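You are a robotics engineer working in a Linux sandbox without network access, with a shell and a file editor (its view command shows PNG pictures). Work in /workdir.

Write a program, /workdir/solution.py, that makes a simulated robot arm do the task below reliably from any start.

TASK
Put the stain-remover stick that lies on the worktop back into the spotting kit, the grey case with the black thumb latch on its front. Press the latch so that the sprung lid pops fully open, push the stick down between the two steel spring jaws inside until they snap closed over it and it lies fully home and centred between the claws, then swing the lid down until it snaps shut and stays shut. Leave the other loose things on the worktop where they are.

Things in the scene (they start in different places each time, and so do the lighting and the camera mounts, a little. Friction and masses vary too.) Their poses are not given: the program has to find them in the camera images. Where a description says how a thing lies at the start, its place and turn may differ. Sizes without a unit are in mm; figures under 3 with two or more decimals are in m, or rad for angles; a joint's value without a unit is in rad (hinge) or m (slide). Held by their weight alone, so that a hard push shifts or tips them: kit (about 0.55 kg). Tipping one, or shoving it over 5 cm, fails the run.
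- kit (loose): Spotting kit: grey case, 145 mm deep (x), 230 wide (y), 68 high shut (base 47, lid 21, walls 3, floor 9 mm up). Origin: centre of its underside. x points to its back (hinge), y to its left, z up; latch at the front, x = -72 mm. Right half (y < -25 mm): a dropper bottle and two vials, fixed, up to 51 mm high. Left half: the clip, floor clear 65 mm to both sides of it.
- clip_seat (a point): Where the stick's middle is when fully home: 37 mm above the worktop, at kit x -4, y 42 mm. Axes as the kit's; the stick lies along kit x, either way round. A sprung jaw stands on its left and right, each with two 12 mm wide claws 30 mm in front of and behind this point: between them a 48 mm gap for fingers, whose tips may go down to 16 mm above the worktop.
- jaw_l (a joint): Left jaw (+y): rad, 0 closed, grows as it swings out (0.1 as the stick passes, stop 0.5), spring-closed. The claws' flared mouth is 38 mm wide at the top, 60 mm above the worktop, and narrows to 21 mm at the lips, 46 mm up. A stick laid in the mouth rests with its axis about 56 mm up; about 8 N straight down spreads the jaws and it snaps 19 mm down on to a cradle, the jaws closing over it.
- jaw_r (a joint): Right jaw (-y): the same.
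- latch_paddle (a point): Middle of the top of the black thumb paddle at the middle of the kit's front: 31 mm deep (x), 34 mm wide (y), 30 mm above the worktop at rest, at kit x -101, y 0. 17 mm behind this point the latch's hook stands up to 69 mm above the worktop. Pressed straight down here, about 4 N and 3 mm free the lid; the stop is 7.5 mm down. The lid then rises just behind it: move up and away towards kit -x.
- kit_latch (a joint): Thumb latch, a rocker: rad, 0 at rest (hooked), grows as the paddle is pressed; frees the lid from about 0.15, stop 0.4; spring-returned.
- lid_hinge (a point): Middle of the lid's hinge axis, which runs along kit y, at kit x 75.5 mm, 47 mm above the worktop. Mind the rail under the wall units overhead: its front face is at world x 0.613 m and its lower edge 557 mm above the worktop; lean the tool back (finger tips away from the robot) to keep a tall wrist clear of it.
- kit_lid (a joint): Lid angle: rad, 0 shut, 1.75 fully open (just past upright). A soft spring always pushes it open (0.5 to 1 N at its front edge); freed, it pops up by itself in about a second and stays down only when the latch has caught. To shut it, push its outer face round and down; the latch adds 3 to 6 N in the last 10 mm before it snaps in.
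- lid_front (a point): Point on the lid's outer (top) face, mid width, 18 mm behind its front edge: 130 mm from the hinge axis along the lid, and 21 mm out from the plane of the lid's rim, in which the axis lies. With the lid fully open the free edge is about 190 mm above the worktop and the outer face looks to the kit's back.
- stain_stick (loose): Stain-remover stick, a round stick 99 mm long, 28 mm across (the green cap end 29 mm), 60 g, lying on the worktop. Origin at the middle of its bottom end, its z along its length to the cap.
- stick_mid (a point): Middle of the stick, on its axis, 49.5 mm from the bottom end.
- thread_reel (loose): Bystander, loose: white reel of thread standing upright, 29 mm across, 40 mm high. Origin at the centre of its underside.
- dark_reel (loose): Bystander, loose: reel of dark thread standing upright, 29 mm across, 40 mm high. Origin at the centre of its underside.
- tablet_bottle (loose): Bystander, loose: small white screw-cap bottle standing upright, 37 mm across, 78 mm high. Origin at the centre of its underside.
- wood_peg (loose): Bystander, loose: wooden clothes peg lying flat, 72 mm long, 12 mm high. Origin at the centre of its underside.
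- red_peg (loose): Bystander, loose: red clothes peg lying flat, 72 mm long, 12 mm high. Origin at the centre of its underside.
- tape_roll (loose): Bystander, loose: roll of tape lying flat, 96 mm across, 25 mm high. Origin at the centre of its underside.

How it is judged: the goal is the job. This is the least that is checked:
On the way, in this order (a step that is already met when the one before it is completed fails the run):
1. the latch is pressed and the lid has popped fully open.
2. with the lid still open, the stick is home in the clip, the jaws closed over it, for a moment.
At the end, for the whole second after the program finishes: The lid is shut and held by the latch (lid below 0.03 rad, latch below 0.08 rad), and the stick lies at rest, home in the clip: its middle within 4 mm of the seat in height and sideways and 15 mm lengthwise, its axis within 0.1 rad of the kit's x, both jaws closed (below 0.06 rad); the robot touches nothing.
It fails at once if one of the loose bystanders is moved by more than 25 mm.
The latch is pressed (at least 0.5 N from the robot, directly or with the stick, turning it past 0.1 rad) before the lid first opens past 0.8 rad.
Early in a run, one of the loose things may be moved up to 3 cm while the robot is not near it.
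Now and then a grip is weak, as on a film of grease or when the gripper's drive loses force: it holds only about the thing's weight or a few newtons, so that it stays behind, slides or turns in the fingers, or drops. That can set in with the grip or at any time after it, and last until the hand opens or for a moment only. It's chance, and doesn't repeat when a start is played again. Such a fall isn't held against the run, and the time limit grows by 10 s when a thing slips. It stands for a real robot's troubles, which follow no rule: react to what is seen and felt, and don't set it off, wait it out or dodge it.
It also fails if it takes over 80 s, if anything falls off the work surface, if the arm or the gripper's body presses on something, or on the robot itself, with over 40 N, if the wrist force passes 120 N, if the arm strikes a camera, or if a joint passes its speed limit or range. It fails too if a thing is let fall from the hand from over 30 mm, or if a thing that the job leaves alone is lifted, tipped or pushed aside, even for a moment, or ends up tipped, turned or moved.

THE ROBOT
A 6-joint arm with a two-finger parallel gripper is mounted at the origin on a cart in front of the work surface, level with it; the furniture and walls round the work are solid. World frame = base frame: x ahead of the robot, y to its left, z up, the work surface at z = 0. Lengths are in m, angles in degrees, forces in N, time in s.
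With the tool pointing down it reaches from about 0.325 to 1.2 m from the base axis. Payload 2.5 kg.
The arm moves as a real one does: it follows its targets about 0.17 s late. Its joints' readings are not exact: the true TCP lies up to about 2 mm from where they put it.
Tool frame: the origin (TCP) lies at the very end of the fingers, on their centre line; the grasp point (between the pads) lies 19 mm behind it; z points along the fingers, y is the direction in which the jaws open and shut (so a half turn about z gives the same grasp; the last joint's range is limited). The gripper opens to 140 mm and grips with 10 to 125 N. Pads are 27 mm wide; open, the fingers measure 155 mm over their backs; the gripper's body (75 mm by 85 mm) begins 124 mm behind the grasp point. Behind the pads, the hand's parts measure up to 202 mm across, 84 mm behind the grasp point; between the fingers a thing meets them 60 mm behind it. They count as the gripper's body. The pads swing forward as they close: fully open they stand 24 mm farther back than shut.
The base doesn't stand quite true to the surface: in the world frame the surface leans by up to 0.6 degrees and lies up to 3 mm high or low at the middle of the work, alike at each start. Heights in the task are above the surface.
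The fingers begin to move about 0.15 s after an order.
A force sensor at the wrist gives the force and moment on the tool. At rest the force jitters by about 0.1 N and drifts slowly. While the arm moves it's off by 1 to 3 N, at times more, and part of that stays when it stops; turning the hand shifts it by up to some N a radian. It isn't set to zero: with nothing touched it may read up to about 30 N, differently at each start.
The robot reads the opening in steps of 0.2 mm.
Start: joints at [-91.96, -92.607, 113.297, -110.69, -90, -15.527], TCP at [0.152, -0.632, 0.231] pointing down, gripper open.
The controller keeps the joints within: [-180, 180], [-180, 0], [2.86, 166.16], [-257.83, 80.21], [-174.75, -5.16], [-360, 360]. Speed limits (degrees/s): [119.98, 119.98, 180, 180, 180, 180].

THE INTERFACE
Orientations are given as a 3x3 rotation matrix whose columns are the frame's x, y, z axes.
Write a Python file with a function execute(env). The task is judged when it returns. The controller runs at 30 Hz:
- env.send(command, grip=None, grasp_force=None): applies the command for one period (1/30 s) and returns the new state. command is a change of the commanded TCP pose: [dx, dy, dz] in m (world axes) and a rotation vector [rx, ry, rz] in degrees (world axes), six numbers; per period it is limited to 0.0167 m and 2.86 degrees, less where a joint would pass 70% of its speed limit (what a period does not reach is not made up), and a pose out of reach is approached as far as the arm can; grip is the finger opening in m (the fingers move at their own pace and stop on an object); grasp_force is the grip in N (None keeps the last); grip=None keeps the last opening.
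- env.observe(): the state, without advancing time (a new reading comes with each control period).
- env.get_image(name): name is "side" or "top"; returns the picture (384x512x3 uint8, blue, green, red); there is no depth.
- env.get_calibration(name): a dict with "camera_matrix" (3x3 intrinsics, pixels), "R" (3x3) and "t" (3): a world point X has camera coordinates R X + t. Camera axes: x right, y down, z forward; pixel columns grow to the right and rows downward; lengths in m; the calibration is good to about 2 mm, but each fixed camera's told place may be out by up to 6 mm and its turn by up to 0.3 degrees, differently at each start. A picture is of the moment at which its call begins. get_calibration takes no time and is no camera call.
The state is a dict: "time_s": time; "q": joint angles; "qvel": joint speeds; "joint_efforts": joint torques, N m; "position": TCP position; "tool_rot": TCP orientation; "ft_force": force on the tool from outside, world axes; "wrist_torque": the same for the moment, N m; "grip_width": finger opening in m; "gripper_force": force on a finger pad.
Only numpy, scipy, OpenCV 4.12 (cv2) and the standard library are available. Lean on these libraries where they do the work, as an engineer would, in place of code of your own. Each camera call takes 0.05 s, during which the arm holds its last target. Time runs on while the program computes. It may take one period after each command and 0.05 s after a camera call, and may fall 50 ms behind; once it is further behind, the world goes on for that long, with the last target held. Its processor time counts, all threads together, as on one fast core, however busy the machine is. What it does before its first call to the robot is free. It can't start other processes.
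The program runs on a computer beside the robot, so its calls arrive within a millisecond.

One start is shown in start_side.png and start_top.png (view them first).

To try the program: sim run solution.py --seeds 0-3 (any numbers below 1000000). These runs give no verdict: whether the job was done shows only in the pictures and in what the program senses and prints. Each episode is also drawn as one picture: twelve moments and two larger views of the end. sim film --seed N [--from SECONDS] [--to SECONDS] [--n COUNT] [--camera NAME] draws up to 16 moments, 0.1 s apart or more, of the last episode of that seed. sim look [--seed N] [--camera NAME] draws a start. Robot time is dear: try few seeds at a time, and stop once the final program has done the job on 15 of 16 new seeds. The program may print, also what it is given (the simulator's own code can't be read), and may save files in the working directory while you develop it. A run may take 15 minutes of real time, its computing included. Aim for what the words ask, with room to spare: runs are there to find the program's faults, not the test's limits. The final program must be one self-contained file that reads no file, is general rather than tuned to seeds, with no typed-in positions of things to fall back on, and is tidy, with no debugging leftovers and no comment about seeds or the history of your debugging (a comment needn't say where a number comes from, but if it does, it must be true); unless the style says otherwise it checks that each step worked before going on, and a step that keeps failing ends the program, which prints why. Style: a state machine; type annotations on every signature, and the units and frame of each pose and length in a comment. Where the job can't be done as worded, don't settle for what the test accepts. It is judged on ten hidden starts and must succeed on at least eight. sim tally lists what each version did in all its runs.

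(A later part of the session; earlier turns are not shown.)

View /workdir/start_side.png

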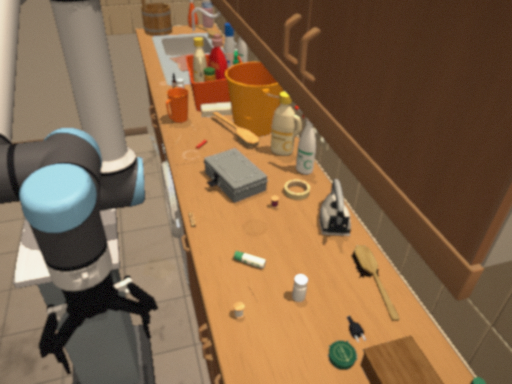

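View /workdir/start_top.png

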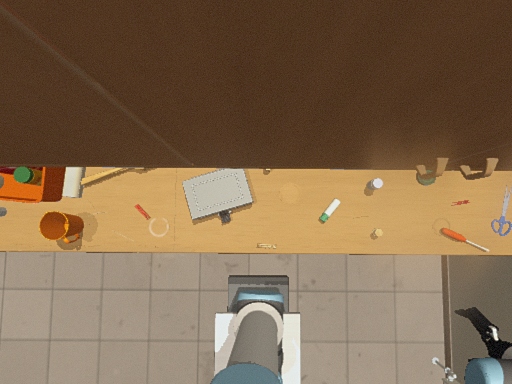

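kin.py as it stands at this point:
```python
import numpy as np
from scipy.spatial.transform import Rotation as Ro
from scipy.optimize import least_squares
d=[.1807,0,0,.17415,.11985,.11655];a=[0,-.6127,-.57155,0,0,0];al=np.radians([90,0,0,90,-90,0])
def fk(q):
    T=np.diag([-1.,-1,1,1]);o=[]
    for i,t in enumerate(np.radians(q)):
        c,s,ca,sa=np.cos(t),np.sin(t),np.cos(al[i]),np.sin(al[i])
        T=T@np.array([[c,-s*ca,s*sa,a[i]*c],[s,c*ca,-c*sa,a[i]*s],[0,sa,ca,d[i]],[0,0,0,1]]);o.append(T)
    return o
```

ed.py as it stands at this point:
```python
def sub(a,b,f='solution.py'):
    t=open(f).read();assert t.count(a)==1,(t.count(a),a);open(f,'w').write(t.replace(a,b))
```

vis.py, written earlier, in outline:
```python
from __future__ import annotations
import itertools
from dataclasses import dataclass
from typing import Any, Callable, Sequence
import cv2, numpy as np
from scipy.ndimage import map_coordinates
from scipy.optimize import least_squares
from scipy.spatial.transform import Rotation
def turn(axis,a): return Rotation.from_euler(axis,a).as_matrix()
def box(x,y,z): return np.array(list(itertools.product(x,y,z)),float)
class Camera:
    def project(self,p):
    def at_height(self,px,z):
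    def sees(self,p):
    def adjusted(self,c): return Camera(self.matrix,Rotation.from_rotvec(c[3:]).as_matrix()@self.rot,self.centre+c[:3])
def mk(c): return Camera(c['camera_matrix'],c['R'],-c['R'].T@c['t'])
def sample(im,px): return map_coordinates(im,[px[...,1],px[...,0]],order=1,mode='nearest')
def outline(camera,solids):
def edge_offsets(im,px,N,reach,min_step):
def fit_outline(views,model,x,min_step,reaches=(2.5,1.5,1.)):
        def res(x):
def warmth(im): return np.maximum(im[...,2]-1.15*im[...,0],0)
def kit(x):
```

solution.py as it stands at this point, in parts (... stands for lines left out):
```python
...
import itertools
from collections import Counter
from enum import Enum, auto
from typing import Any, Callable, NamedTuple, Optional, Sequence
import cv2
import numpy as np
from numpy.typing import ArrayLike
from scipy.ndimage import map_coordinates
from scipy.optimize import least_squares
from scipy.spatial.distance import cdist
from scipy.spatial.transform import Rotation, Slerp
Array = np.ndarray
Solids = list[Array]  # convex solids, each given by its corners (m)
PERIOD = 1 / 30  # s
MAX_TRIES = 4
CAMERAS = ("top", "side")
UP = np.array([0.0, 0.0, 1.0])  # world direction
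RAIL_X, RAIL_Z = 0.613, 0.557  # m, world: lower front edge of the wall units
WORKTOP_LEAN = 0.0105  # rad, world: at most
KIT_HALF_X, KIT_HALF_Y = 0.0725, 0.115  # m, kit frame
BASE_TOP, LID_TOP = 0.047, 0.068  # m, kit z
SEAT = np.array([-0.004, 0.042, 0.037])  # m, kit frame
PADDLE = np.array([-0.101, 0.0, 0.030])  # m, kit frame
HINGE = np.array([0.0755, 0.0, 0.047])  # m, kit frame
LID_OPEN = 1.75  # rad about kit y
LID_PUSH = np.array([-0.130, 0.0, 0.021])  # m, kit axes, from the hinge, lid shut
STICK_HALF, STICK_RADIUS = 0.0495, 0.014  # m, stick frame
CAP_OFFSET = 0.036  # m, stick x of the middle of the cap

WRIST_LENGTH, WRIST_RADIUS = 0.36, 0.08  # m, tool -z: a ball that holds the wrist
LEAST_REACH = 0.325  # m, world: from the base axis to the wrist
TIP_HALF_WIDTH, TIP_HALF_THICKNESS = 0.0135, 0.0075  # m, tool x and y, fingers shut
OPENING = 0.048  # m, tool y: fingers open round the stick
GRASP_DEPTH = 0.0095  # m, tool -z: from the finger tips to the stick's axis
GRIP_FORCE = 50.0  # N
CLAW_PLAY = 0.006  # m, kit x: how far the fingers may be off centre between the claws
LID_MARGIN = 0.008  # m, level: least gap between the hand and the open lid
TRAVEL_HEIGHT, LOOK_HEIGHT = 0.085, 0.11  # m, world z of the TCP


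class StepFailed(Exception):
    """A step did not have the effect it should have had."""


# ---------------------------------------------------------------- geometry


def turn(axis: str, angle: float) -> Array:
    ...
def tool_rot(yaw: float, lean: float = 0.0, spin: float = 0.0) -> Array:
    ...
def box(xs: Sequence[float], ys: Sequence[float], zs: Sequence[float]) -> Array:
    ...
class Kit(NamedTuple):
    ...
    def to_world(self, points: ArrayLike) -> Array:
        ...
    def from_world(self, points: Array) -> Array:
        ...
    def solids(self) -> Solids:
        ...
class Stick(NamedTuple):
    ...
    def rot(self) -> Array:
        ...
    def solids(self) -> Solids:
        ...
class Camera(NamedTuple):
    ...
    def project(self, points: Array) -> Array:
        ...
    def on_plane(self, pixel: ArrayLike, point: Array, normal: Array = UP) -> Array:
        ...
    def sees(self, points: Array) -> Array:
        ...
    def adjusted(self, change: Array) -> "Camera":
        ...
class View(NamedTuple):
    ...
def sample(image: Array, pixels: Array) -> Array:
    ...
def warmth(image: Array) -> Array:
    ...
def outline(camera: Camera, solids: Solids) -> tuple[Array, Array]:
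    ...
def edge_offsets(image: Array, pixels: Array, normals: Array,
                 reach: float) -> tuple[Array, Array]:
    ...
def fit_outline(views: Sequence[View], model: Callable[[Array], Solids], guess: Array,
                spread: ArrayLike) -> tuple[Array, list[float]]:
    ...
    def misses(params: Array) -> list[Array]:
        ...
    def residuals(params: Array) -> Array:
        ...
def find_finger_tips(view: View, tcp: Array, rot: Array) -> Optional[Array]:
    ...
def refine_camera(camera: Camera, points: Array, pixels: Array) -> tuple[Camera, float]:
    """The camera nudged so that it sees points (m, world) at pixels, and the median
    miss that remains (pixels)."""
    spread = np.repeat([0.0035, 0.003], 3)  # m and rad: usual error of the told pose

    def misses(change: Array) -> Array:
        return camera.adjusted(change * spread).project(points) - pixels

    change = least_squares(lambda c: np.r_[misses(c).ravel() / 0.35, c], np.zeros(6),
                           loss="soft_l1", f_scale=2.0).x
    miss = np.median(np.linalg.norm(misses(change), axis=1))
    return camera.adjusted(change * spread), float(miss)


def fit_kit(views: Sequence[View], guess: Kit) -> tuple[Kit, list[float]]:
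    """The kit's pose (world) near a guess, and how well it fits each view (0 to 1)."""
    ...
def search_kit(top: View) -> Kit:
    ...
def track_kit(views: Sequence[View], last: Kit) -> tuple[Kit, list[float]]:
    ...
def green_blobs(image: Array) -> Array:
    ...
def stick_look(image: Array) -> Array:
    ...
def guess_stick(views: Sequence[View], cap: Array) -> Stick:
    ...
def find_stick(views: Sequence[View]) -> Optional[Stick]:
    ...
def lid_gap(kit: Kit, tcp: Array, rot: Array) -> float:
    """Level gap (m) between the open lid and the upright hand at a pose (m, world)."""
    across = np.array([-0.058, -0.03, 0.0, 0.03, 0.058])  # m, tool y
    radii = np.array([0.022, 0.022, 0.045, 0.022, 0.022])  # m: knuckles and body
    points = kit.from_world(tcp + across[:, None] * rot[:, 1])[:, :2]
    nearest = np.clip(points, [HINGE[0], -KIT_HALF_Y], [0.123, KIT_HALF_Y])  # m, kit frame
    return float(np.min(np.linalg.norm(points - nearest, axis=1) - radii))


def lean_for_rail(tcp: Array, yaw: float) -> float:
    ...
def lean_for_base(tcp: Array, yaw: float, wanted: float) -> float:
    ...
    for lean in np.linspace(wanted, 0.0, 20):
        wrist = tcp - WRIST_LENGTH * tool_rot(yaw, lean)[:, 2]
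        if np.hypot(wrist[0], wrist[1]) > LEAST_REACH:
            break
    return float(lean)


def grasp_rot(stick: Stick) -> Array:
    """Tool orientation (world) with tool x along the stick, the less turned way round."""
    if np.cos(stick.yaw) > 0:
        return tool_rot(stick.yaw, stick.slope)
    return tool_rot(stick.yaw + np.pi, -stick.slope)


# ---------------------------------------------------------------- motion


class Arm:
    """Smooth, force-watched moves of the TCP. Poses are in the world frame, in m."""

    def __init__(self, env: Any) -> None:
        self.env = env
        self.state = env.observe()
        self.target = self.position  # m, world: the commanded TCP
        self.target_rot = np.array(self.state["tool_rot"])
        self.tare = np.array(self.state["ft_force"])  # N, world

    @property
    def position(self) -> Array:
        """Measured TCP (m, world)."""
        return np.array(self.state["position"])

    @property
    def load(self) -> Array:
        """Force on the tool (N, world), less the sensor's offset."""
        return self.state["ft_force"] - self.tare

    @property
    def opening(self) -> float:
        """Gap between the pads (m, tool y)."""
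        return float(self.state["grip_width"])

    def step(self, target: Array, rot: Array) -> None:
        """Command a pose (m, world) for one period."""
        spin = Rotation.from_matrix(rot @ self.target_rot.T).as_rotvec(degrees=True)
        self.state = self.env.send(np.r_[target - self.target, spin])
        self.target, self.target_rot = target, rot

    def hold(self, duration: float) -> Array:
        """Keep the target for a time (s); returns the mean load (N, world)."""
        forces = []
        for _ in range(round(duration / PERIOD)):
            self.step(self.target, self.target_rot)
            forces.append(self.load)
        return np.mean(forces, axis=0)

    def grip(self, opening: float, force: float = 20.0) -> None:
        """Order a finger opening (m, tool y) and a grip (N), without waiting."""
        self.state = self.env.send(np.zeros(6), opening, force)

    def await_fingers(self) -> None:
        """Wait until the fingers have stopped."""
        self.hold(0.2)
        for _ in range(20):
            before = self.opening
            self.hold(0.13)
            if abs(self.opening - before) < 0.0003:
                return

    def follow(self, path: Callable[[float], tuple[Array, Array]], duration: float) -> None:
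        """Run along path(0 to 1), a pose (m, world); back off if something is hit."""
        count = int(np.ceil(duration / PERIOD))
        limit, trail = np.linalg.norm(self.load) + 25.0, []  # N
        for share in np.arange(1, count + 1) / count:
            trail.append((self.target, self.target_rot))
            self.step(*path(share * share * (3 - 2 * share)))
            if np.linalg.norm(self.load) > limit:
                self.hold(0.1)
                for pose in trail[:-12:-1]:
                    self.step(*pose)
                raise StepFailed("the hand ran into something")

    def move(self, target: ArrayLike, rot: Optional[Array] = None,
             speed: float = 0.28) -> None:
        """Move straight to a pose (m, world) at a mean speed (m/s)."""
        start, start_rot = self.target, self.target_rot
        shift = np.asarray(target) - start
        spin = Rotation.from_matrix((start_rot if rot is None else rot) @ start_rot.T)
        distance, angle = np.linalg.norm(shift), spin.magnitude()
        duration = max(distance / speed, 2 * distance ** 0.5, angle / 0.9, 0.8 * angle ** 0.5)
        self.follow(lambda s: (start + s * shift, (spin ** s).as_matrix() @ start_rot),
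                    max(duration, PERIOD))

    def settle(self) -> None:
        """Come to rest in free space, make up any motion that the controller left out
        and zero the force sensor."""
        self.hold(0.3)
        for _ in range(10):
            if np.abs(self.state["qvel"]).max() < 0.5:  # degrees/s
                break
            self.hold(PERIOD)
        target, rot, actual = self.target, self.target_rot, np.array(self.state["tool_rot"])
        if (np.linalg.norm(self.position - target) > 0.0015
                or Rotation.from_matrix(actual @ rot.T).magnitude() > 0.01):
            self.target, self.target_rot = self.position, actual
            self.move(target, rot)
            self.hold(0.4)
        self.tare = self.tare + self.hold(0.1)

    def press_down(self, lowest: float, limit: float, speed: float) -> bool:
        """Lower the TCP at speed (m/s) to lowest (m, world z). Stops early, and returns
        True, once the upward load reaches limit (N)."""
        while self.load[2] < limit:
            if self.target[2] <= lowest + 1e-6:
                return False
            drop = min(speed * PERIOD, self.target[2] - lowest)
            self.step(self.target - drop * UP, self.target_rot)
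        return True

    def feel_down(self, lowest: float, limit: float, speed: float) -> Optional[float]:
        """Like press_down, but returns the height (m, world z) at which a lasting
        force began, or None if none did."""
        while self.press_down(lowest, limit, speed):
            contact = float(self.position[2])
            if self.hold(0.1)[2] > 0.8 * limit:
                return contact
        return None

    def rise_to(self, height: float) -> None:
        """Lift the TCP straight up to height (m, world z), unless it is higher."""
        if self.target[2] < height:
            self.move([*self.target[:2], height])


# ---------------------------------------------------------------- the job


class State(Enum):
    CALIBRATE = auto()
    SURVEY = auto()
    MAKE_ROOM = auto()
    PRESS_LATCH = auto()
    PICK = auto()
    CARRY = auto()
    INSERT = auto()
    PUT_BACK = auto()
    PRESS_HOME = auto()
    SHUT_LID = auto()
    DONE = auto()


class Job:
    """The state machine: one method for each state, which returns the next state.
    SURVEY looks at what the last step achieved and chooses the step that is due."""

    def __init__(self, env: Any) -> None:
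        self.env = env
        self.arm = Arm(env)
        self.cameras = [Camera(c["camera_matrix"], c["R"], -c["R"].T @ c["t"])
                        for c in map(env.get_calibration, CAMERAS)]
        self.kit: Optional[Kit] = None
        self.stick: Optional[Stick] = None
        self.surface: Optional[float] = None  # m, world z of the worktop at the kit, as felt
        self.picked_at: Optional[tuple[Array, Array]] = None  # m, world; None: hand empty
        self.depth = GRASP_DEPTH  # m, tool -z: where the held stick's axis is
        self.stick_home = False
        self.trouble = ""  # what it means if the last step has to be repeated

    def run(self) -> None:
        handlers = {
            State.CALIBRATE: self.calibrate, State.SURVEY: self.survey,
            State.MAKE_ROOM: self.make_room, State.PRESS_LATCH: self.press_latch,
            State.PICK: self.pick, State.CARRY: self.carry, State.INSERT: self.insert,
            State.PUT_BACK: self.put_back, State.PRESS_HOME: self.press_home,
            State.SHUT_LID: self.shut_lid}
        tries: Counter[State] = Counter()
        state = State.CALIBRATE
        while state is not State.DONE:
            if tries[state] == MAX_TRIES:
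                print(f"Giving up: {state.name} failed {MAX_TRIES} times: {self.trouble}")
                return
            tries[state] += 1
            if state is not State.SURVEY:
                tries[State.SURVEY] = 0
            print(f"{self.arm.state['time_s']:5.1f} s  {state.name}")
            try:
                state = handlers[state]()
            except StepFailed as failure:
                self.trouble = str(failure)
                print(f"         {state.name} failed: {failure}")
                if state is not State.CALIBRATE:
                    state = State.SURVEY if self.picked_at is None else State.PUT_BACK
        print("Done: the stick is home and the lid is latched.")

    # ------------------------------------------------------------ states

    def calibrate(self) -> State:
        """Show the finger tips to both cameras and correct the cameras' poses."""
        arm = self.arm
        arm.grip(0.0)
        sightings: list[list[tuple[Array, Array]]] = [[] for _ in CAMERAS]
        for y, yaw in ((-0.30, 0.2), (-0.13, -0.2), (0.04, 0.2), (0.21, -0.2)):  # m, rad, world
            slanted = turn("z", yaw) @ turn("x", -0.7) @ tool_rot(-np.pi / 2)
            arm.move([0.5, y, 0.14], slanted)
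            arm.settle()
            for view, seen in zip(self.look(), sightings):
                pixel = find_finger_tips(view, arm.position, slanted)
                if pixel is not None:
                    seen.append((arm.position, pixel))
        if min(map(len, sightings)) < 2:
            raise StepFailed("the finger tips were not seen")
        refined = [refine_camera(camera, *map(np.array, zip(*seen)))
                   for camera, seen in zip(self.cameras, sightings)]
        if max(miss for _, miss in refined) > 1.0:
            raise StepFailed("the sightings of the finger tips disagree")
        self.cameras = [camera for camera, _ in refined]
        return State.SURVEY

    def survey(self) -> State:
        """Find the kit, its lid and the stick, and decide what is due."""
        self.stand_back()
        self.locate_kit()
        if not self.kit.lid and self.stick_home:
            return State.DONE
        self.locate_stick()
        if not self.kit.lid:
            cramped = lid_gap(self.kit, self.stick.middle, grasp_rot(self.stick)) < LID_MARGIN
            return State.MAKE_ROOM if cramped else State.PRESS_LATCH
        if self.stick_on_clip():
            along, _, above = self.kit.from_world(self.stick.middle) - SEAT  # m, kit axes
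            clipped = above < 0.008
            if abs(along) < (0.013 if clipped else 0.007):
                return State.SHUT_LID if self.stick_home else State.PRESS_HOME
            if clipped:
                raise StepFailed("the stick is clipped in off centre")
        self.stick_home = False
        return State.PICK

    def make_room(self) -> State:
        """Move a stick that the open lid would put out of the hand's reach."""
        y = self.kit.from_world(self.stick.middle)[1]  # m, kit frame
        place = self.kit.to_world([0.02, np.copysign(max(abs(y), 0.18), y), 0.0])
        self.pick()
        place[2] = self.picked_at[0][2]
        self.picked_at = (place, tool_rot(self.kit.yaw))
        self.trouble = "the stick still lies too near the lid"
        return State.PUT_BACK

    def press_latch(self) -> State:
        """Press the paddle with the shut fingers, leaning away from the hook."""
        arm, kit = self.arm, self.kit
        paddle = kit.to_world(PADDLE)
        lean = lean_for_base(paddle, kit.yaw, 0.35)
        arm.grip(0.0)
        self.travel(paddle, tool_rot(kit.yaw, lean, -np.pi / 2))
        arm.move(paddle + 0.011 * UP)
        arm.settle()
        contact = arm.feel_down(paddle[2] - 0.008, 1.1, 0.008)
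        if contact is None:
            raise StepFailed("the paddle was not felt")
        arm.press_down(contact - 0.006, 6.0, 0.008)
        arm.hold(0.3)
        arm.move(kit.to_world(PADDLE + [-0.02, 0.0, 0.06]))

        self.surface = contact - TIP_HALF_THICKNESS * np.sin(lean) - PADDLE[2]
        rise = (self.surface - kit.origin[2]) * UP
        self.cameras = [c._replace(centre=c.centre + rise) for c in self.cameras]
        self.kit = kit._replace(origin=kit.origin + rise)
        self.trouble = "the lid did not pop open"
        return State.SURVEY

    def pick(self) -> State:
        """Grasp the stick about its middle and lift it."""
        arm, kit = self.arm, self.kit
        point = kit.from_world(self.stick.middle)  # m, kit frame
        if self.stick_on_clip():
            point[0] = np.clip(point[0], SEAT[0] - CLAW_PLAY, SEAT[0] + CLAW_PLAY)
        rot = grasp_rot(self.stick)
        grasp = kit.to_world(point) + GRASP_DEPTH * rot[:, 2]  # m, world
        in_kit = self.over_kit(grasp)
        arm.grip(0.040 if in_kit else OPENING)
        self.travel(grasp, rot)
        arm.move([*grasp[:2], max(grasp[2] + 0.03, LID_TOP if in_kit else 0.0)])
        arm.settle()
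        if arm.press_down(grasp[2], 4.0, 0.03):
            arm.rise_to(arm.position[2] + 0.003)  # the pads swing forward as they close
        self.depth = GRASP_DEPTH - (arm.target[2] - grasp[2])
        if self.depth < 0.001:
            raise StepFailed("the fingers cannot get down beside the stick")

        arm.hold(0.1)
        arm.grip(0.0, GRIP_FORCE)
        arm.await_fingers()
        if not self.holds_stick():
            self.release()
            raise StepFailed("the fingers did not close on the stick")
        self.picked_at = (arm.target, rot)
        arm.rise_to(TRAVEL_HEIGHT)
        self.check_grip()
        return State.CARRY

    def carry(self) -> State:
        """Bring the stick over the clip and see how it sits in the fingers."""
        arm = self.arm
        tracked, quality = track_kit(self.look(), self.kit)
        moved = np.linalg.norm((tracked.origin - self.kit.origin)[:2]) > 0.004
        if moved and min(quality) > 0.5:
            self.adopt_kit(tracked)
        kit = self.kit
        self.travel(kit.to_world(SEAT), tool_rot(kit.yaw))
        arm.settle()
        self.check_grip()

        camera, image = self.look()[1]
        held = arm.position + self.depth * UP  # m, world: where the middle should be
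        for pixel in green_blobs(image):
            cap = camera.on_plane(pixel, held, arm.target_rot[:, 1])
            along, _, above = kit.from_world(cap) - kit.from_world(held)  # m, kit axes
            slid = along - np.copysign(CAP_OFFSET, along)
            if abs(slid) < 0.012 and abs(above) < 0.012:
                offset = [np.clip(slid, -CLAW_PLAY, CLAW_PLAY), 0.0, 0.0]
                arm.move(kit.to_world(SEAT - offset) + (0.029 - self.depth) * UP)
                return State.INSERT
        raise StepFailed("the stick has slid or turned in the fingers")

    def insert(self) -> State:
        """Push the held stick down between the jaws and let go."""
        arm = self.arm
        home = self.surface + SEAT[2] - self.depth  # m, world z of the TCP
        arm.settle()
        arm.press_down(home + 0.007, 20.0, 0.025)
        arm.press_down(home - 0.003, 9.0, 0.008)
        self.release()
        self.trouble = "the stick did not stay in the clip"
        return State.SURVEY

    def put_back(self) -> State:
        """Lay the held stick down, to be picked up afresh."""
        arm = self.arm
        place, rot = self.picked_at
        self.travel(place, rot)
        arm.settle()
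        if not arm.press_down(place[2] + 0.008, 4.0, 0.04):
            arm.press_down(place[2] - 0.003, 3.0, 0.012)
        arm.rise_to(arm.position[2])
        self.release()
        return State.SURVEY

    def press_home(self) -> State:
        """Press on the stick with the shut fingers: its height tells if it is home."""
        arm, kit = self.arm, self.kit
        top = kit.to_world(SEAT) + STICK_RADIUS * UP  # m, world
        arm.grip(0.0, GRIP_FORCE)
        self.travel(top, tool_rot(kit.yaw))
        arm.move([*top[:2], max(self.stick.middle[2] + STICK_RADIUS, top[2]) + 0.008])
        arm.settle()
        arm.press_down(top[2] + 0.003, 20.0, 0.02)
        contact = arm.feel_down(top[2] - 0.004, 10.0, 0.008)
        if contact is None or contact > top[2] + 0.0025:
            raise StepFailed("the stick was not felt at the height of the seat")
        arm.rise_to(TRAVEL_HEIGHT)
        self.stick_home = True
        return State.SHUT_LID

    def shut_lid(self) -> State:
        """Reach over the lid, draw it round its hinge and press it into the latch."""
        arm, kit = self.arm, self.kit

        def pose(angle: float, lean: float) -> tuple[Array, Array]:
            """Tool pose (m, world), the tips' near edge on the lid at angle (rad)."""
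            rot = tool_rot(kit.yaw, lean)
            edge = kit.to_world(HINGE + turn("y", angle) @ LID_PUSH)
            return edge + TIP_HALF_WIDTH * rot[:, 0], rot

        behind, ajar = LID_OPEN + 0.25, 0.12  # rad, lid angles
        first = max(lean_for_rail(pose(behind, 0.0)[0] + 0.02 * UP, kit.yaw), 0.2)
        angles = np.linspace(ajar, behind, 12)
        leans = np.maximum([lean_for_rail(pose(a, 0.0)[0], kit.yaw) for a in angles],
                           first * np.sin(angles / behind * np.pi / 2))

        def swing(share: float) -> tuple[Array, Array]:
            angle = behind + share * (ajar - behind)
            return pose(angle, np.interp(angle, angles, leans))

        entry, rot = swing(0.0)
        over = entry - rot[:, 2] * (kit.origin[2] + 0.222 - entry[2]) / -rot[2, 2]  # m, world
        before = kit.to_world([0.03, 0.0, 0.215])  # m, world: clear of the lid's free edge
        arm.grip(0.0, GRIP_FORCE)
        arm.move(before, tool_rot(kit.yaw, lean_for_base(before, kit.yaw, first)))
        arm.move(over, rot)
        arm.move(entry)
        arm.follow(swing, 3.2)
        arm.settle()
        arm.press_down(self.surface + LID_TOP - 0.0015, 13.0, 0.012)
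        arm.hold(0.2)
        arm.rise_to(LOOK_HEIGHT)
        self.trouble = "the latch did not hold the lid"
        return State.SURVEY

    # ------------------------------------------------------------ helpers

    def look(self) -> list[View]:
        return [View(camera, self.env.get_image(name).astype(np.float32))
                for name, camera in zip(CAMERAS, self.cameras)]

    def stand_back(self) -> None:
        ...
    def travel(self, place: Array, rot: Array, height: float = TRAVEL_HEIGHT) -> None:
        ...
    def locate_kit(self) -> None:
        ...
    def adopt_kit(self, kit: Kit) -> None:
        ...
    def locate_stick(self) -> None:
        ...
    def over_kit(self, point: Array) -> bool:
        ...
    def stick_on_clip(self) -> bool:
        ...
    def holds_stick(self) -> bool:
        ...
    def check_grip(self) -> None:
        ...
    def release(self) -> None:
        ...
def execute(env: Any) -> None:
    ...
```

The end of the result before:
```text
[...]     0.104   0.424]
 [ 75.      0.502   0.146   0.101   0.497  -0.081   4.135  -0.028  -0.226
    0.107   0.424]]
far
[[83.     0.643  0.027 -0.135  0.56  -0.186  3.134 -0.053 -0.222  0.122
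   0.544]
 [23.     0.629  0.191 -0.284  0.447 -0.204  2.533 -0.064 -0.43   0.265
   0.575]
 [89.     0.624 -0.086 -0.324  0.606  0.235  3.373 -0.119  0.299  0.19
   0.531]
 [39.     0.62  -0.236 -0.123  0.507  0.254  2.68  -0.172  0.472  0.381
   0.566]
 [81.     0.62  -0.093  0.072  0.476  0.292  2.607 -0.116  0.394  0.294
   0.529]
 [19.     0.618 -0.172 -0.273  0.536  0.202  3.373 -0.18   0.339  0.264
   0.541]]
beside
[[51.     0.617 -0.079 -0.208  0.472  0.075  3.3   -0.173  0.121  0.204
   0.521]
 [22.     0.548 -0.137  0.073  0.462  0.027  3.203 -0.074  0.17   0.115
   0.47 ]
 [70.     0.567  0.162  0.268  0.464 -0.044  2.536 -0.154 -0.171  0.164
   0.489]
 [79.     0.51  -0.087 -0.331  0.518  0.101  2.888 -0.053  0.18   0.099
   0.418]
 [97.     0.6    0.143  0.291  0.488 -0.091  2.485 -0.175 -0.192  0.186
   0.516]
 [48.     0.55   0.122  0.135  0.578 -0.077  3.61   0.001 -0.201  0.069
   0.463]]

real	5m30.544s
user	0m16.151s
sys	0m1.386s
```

```bash
cd /workdir; sim film --seed 2 --from 33.2 --to 35.2 --n 9 --camera side; python3 - <<'E'
import pickle,numpy as np,cv2
from kin import *
np.set_printoptions(precision=3,suppress=True,linewidth=200)
log,shots,ex=pickle.load(open('data/r2.pkl','rb'));L=[s for s,p in log if 33.4<s['time_s']<34.6];s0=L[0]
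for s in L:
    T=fk(s['q']);print(round(s['time_s'],2),s['position'],T[4][:3,3],s['q'].round(),(s['ft_force']-s0['ft_force']).round(1),(s['wrist_torque']-s0['wrist_torque']).round(1),round(s['gripper_force'],1))
cv2.imwrite('m2.png',cv2.resize(cv2.imread('pics/look_65.png')[140:270,110:430],None,fx=4,fy=4))
E
cp $(ls -t pics/film* | head -1) m.png
```

View /workdir/m.png

View /workdir/m2.png

```text
picture: /workdir/pics/part_0_2.png
33.42 [0.69  0.156 0.216] [0.472 0.215 0.496] [   5.  -94.  134. -167. -102.   16.] [0. 0. 0.] [0. 0. 0.] 0.0
33.46 [0.696 0.154 0.217] [0.478 0.214 0.496] [   5.  -94.  134. -167. -102.   16.] [ 1.  -0.7  0.5] [-0. -0.  0.] 0.0
33.49 [0.702 0.152 0.217] [0.484 0.212 0.497] [   4.  -93.  133. -167. -102.   16.] [ 0.9 -0.7  1.1] [-0. -0.  0.] 0.0
33.52 [0.708 0.151 0.218] [0.49  0.21  0.497] [   4.  -93.  133. -167. -102.   15.] [ 0.1 -1.2  0.1] [-0.  -0.1  0. ] 0.0
33.56 [0.714 0.149 0.219] [0.496 0.209 0.498] [   4.  -92.  132. -167. -102.   15.] [ 0.8 -0.7  0.2] [-0.  -0.1  0. ] 0.0
33.59 [0.72  0.148 0.219] [0.501 0.207 0.498] [   4.  -92.  132. -167. -102.   15.] [ 1.1 -0.1 -0.7] [-0.  -0.1 -0. ] 0.0
33.62 [0.725 0.146 0.219] [0.506 0.206 0.499] [   4.  -91.  131. -167. -102.   15.] [ 1.3 -0.4 -0.2] [-0.  -0.2  0. ] 0.0
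33.66 [0.729 0.145 0.22 ] [0.511 0.205 0.499] [   3.  -91.  131. -167. -102.   15.] [ 1.6 -0.7  0.6] [-0.  -0.2  0. ] 0.0
33.69 [0.732 0.144 0.22 ] [0.514 0.204 0.499] [   3.  -91.  131. -167. -102.   15.] [ 1.2 -0.7 -0.1] [-0.1 -0.2 -0. ] 0.0
33.73 [0.735 0.143 0.22 ] [0.517 0.203 0.499] [   3.  -91.  131. -167. -101.   15.] [ 1.1 -1.1 -0. ] [-0.  -0.2 -0. ] 0.0
33.76 [0.737 0.143 0.22 ] [0.519 0.202 0.499] [   3.  -90.  130. -168. -101.   14.] [ 0.7 -0.9  0.4] [-0.  -0.1  0. ] 0.0
33.79 [0.739 0.142 0.219] [0.521 0.202 0.498] [   3.  -90.  130. -168. -101.   14.] [-0.1 -0.4  0.8] [-0.  -0.1  0. ] 0.0
33.83 [0.742 0.142 0.218] [0.523 0.201 0.497] [   3.  -90.  130. -168. -101.   14.] [-0.2 -0.2  1. ] [-0.  -0.1  0. ] 0.0
33.86 [0.744 0.141 0.216] [0.525 0.201 0.495] [   3.  -90.  130. -168. -101.   14.] [-0.8 -0.2  0.5] [-0.  -0.1  0. ] 0.0
33.89 [0.746 0.14  0.213] [0.528 0.2   0.492] [   3.  -89.  130. -168. -101.   14.] [-1.  -0.6  1.1] [-0.  -0.1  0. ] 0.0
33.92 [0.749 0.14  0.21 ] [0.53  0.199 0.489] [   3.  -89.  130. -169. -101.   14.] [-0.4 -0.4 -0.2] [-0.  -0.1  0. ] 0.0
33.96 [0.752 0.139 0.207] [0.534 0.198 0.486] [   3.  -88.  130. -169. -101.   14.] [ 0.3 -1.3  0.3] [-0.  -0.1  0. ] 0.0
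33.99 [0.756 0.138 0.203] [0.537 0.198 0.482] [   2.  -87.  130. -170. -101.   14.] [ 0.3 -1.1 -0.1] [-0.  -0.1  0. ] 0.0
34.02 [0.759 0.137 0.198] [0.54  0.197 0.477] [   2.  -87.  130. -170. -101.   14.] [-2.6  0.2  2.2] [-0.1 -0.2 -0. ] 2.4
34.06 [0.763 0.136 0.195] [0.544 0.196 0.474] [   2.  -86.  129. -171. -101.   14.] [ 6.7 -4.4 31.7] [-2.9 -7.9 -0.5] 15.3
34.09 [0.769 0.135 0.193] [0.548 0.195 0.471] [   2.  -86.  129. -172. -101.   14.] [10.  -6.5 41.6] [ -4.3 -11.1  -0.9] 20.8
34.12 [0.773 0.133 0.191] [0.552 0.194 0.468] [   2.  -85.  129. -172. -101.   14.] [14.7 -9.2 50.1] [ -5.5 -14.2  -1.1] 25.7
34.16 [0.777 0.132 0.189] [0.555 0.193 0.465] [   2.  -84.  129. -173. -101.   14.] [16.6 -3.4 44.6] [ -3.5 -13.5   0.2] 22.7
34.19 [0.779 0.132 0.186] [0.557 0.192 0.462] [   2.  -84.  129. -173. -101.   13.] [12.6 -2.3 28.8] [-2.2 -8.9  0.2] 14.4
34.23 [0.78  0.132 0.182] [0.558 0.192 0.459] [   2.  -84.  129. -173. -101.   13.] [ 7.  -1.1  8.9] [-0.8 -3.2  0.1] 5.2
34.26 [0.778 0.132 0.179] [0.558 0.192 0.457] [   2.  -84.  129. -173. -101.   13.] [ 3.1 -0.9 -0.7] [-0.1 -0.3 -0. ] 1.0
34.29 [0.776 0.132 0.177] [0.558 0.192 0.456] [   2.  -84.  129. -173. -101.   13.] [ 1.4 -0.6 -0.5] [-0.  -0.1  0. ] 0.8
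34.33 [0.775 0.132 0.178] [0.556 0.192 0.457] [   2.  -84.  129. -173. -101.   13.] [ 1.4 -0.4  0.9] [ 0.  -0.3  0.1] 0.7
34.36 [0.772 0.133 0.18 ] [0.554 0.193 0.46 ] [   2.  -84.  129. -173. -101.   13.] [ 0.4 -0.6 -0.9] [-0.  0.  0.] 0.0
34.39 [0.77  0.134 0.184] [0.552 0.193 0.463] [   2.  -85.  129. -172. -101.   14.] [ 0.3 -0.4 -0.9] [-0. -0.  0.] 0.0
34.42 [0.767 0.134 0.187] [0.549 0.194 0.467] [   2.  -85.  129. -172. -101.   14.] [ 0.4 -0.1 -0. ] [-0. -0.  0.] 0.0
34.46 [0.764 0.135 0.192] [0.545 0.195 0.471] [   2.  -86.  130. -171. -101.   14.] [ 1.  -1.  -0.6] [-0. -0.  0.] 0.0
34.49 [0.76  0.136 0.196] [0.542 0.196 0.475] [   2.  -87.  130. -171. -101.   14.] [ 1.2  0.4 -0.8] [-0. -0.  0.] 0.0
34.52 [0.757 0.137 0.2  ] [0.539 0.197 0.48 ] [   2.  -87.  130. -170. -101.   14.] [ 0.9  0.6 -0.3] [-0.  -0.1  0. ] 0.0
34.56 [0.754 0.138 0.205] [0.535 0.198 0.484] [   3.  -88.  130. -170. -101.   14.] [-0.9  1.1  0.2] [-0. -0.  0.] 0.0
34.59 [0.751 0.139 0.208] [0.533 0.199 0.488] [   3.  -88.  130. -169. -101.   14.] [-0.8  0.9  0.9] [-0.  -0.1  0. ] 0.0
```

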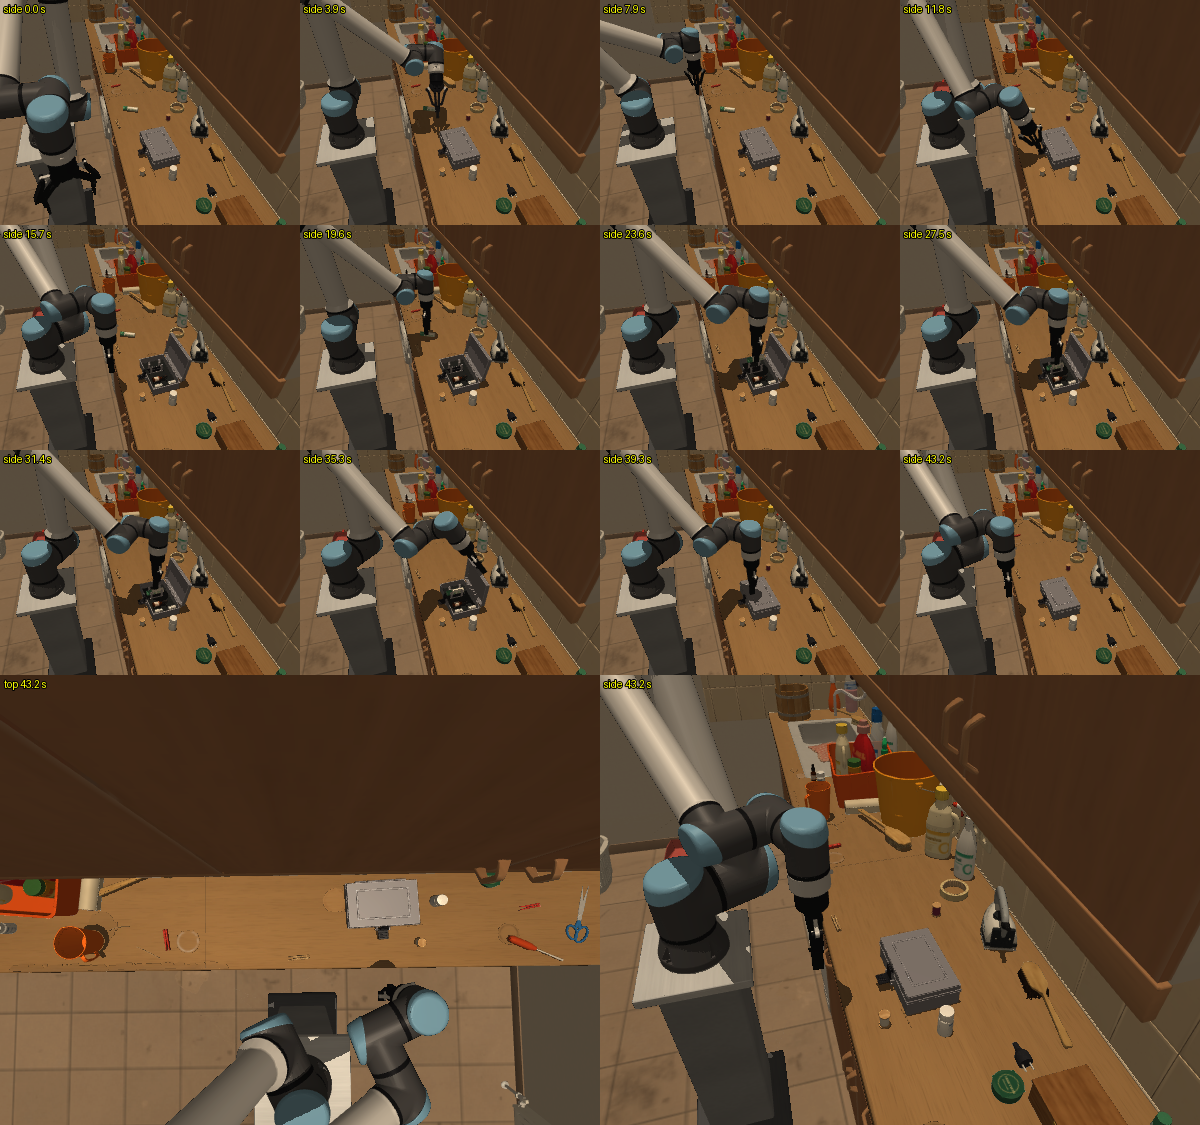

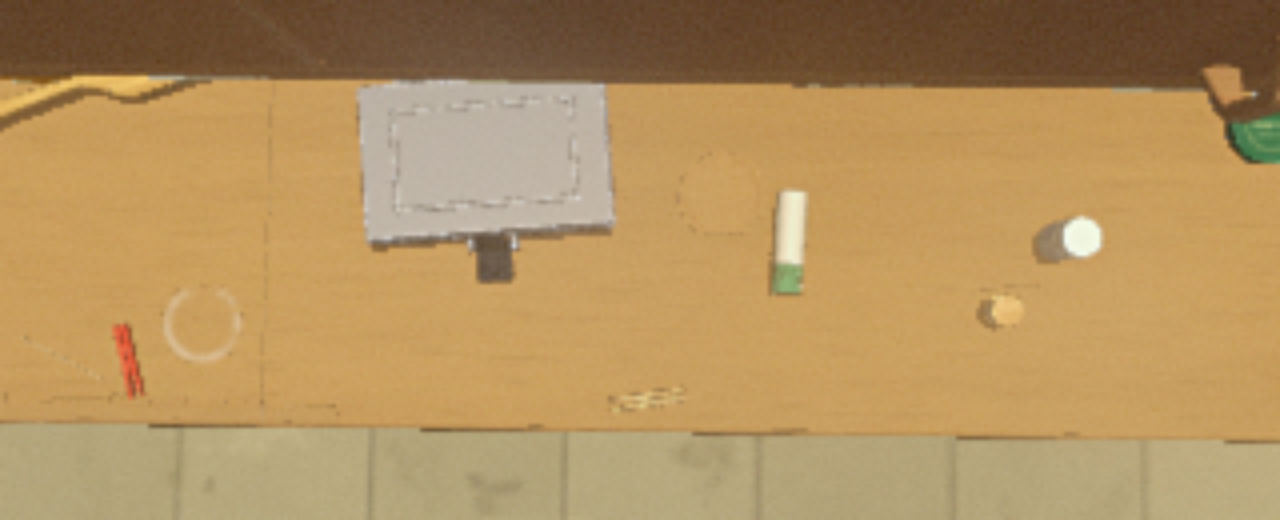

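```bash
cd /workdir; python3 - <<'E'
from ed import sub
t=open('solution.py').read()
a=t.index('    def shut_lid(');b=t.index('    # ------------------------------------------------------------ helpers')
t=t[:a]+'''    def shut_lid(self) -> State:
        """Reach over the lid, draw it round its hinge and press it into the latch."""
        arm, kit = self.arm, self.kit
        lean = max(0.2, *(lean_for_rail(tcp, kit.yaw) for tcp in kit.to_world(PAST_LID)))
        swing = lid_swing(kit, lean)
        entry, rot = swing(0.0)
        before = kit.to_world([0.03, 0.0, OVER_LID])  # m, world
        over = entry + rot[:, 2] * (before[2] - entry[2]) / rot[2, 2]  # m, world
        arm.grip(0.0, GRIP_FORCE)
        arm.move(before, tool_rot(kit.yaw, lean_for_base(before, kit.yaw, lean)))
        arm.move(over, rot)
        try:
            arm.move(entry, speed=0.1)
            arm.follow(swing, 3.2)
            arm.settle()
            arm.press_down(self.surface + LID_TOP - 0.0015, 13.0, 0.012)
            arm.hold(0.2)
        finally:
            arm.move(arm.target - 0.045 * arm.target_rot[:, 2])
        self.trouble = "the latch did not hold the lid"
        return State.SURVEY

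'''+t[b:]
open('solution.py','w').write(t)
sub('''def grasp_rot(''','''def lid_swing(kit: Kit, lean: float) -> Path:
    """Path (m, world) that starts just behind the open lid's top corner, with the tool
    at this lean (rad), and ends with the finger tips on the lid, which is then ajar."""
    start = LID_CORNER - HINGE + tool_rot(0.0, lean) @ [0.011, 0.0, 0.032]  # m, kit axes
    end = turn("y", 0.12) @ LID_PUSH  # m, kit axes
    first, last = np.arctan2(start[2], start[0]), np.arctan2(end[2], end[0])  # rad
    radii = np.linalg.norm([start, end], axis=1)  # m, from the hinge

    def edge(share: float) -> Array:
        """Where the finger tips' near edge is (m, world)."""
        spoke = [np.interp(share, [0.0, 0.5], radii), 0.0, 0.0]
        return kit.to_world(HINGE + turn("y", -first - share * (last - first)) @ spoke)

    shares = np.linspace(0, 1, 12)
    leans = np.maximum([lean_for_rail(edge(s) + 0.01 * UP, kit.yaw) for s in shares],
                       lean * np.cos(shares * np.pi / 2))

    def pose(share: float) -> tuple[Array, Array]:
        rot = tool_rot(kit.yaw, np.interp(share, shares, leans))
        return edge(share) + TIP_HALF_WIDTH * rot[:, 0], rot

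    return pose


def grasp_rot(''')
sub('path: Callable[[float], tuple[Array, Array]]','path: Path')
sub('\n\nPERIOD =','\nPath = Callable[[float], tuple[Array, Array]]  # 0..1 to a tool pose (m, world)\n\nPERIOD =')
sub('STICK_HALF, STICK_RADIUS = ','LID_CORNER = np.array([0.123, 0.0, 0.189])  # m, kit frame: open lid\'s top outer edge\nSTICK_HALF, STICK_RADIUS = ')
sub('''    nearest = np.clip(points, [HINGE[0], -KIT_HALF_Y], [0.123, KIT_HALF_Y])  # m, kit frame''','''    nearest = np.clip(points, [HINGE[0], -KIT_HALF_Y], [LID_CORNER[0], KIT_HALF_Y])''')
sub('* rot[:, 1])[:, :2]\n','* rot[:, 1])[:, :2]  # m, kit frame\n')
sub('0.085, 0.11  # m, world z of the TCP\n','''0.085, 0.11  # m, world z of the TCP
OVER_LID = 0.222  # m, kit z of the TCP as it passes over the open lid
PAST_LID = [[0.13, 0.0, OVER_LID], [0.165, 0.0, 0.18]]  # m, kit frame: the TCP's farthest
''')
sub('''    change = least_squares(lambda c: np.r_[misses(c).ravel() / 0.35, c], np.zeros(6),
                           loss="soft_l1", f_scale=2.0).x
''','''    def residuals(change: Array) -> Array:
        return np.r_[misses(change).ravel() / 0.35, change]

    change = np.zeros(6)
    for loss in ("soft_l1", "cauchy"):
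        change = least_squares(residuals, change, loss=loss, f_scale=1.5).x
''')
from solution import *
import pickle
im=cv2.imread('pics/look_65.png').astype('f4');print(im[207:213,307],green_blobs(im))
import vis
rows=[]
for sd in(2,0):
  log,shots,ex=pickle.load(open(f'data/r{sd}.pkl','rb'));c=pickle.load(open(f'data/s{sd}.pkl','rb'))['sidec'];cam=Camera(c['camera_matrix'],c['R'],-c['R'].T@c['t']);r=[]
  for n,s,i in shots[1:8:2]:
    px=find_finger_tips(View(cam,i.astype('f4')),s['position'],s['tool_rot']);v=vis.draw(i,cam,None,s['position']);o=np.round(cam.project(s['position']))-24
    if px is not None:cv2.circle(v,tuple(((px-o+.5)*8).astype(int)),2,(255,0,255),-1)
    r.append(v)
  rows.append(np.hstack(r))
cv2.imwrite('m.png',np.vstack(rows))
E
```

View /workdir/m.png

```text
[[109. 170. 139.]
 [104. 165. 142.]
 [115. 175. 144.]
 [115. 178. 142.]
 [117. 177. 143.]
 [117. 178. 141.]] [[ 26.00510204 167.36734694]
 [427.17575758 174.02424242]]
```

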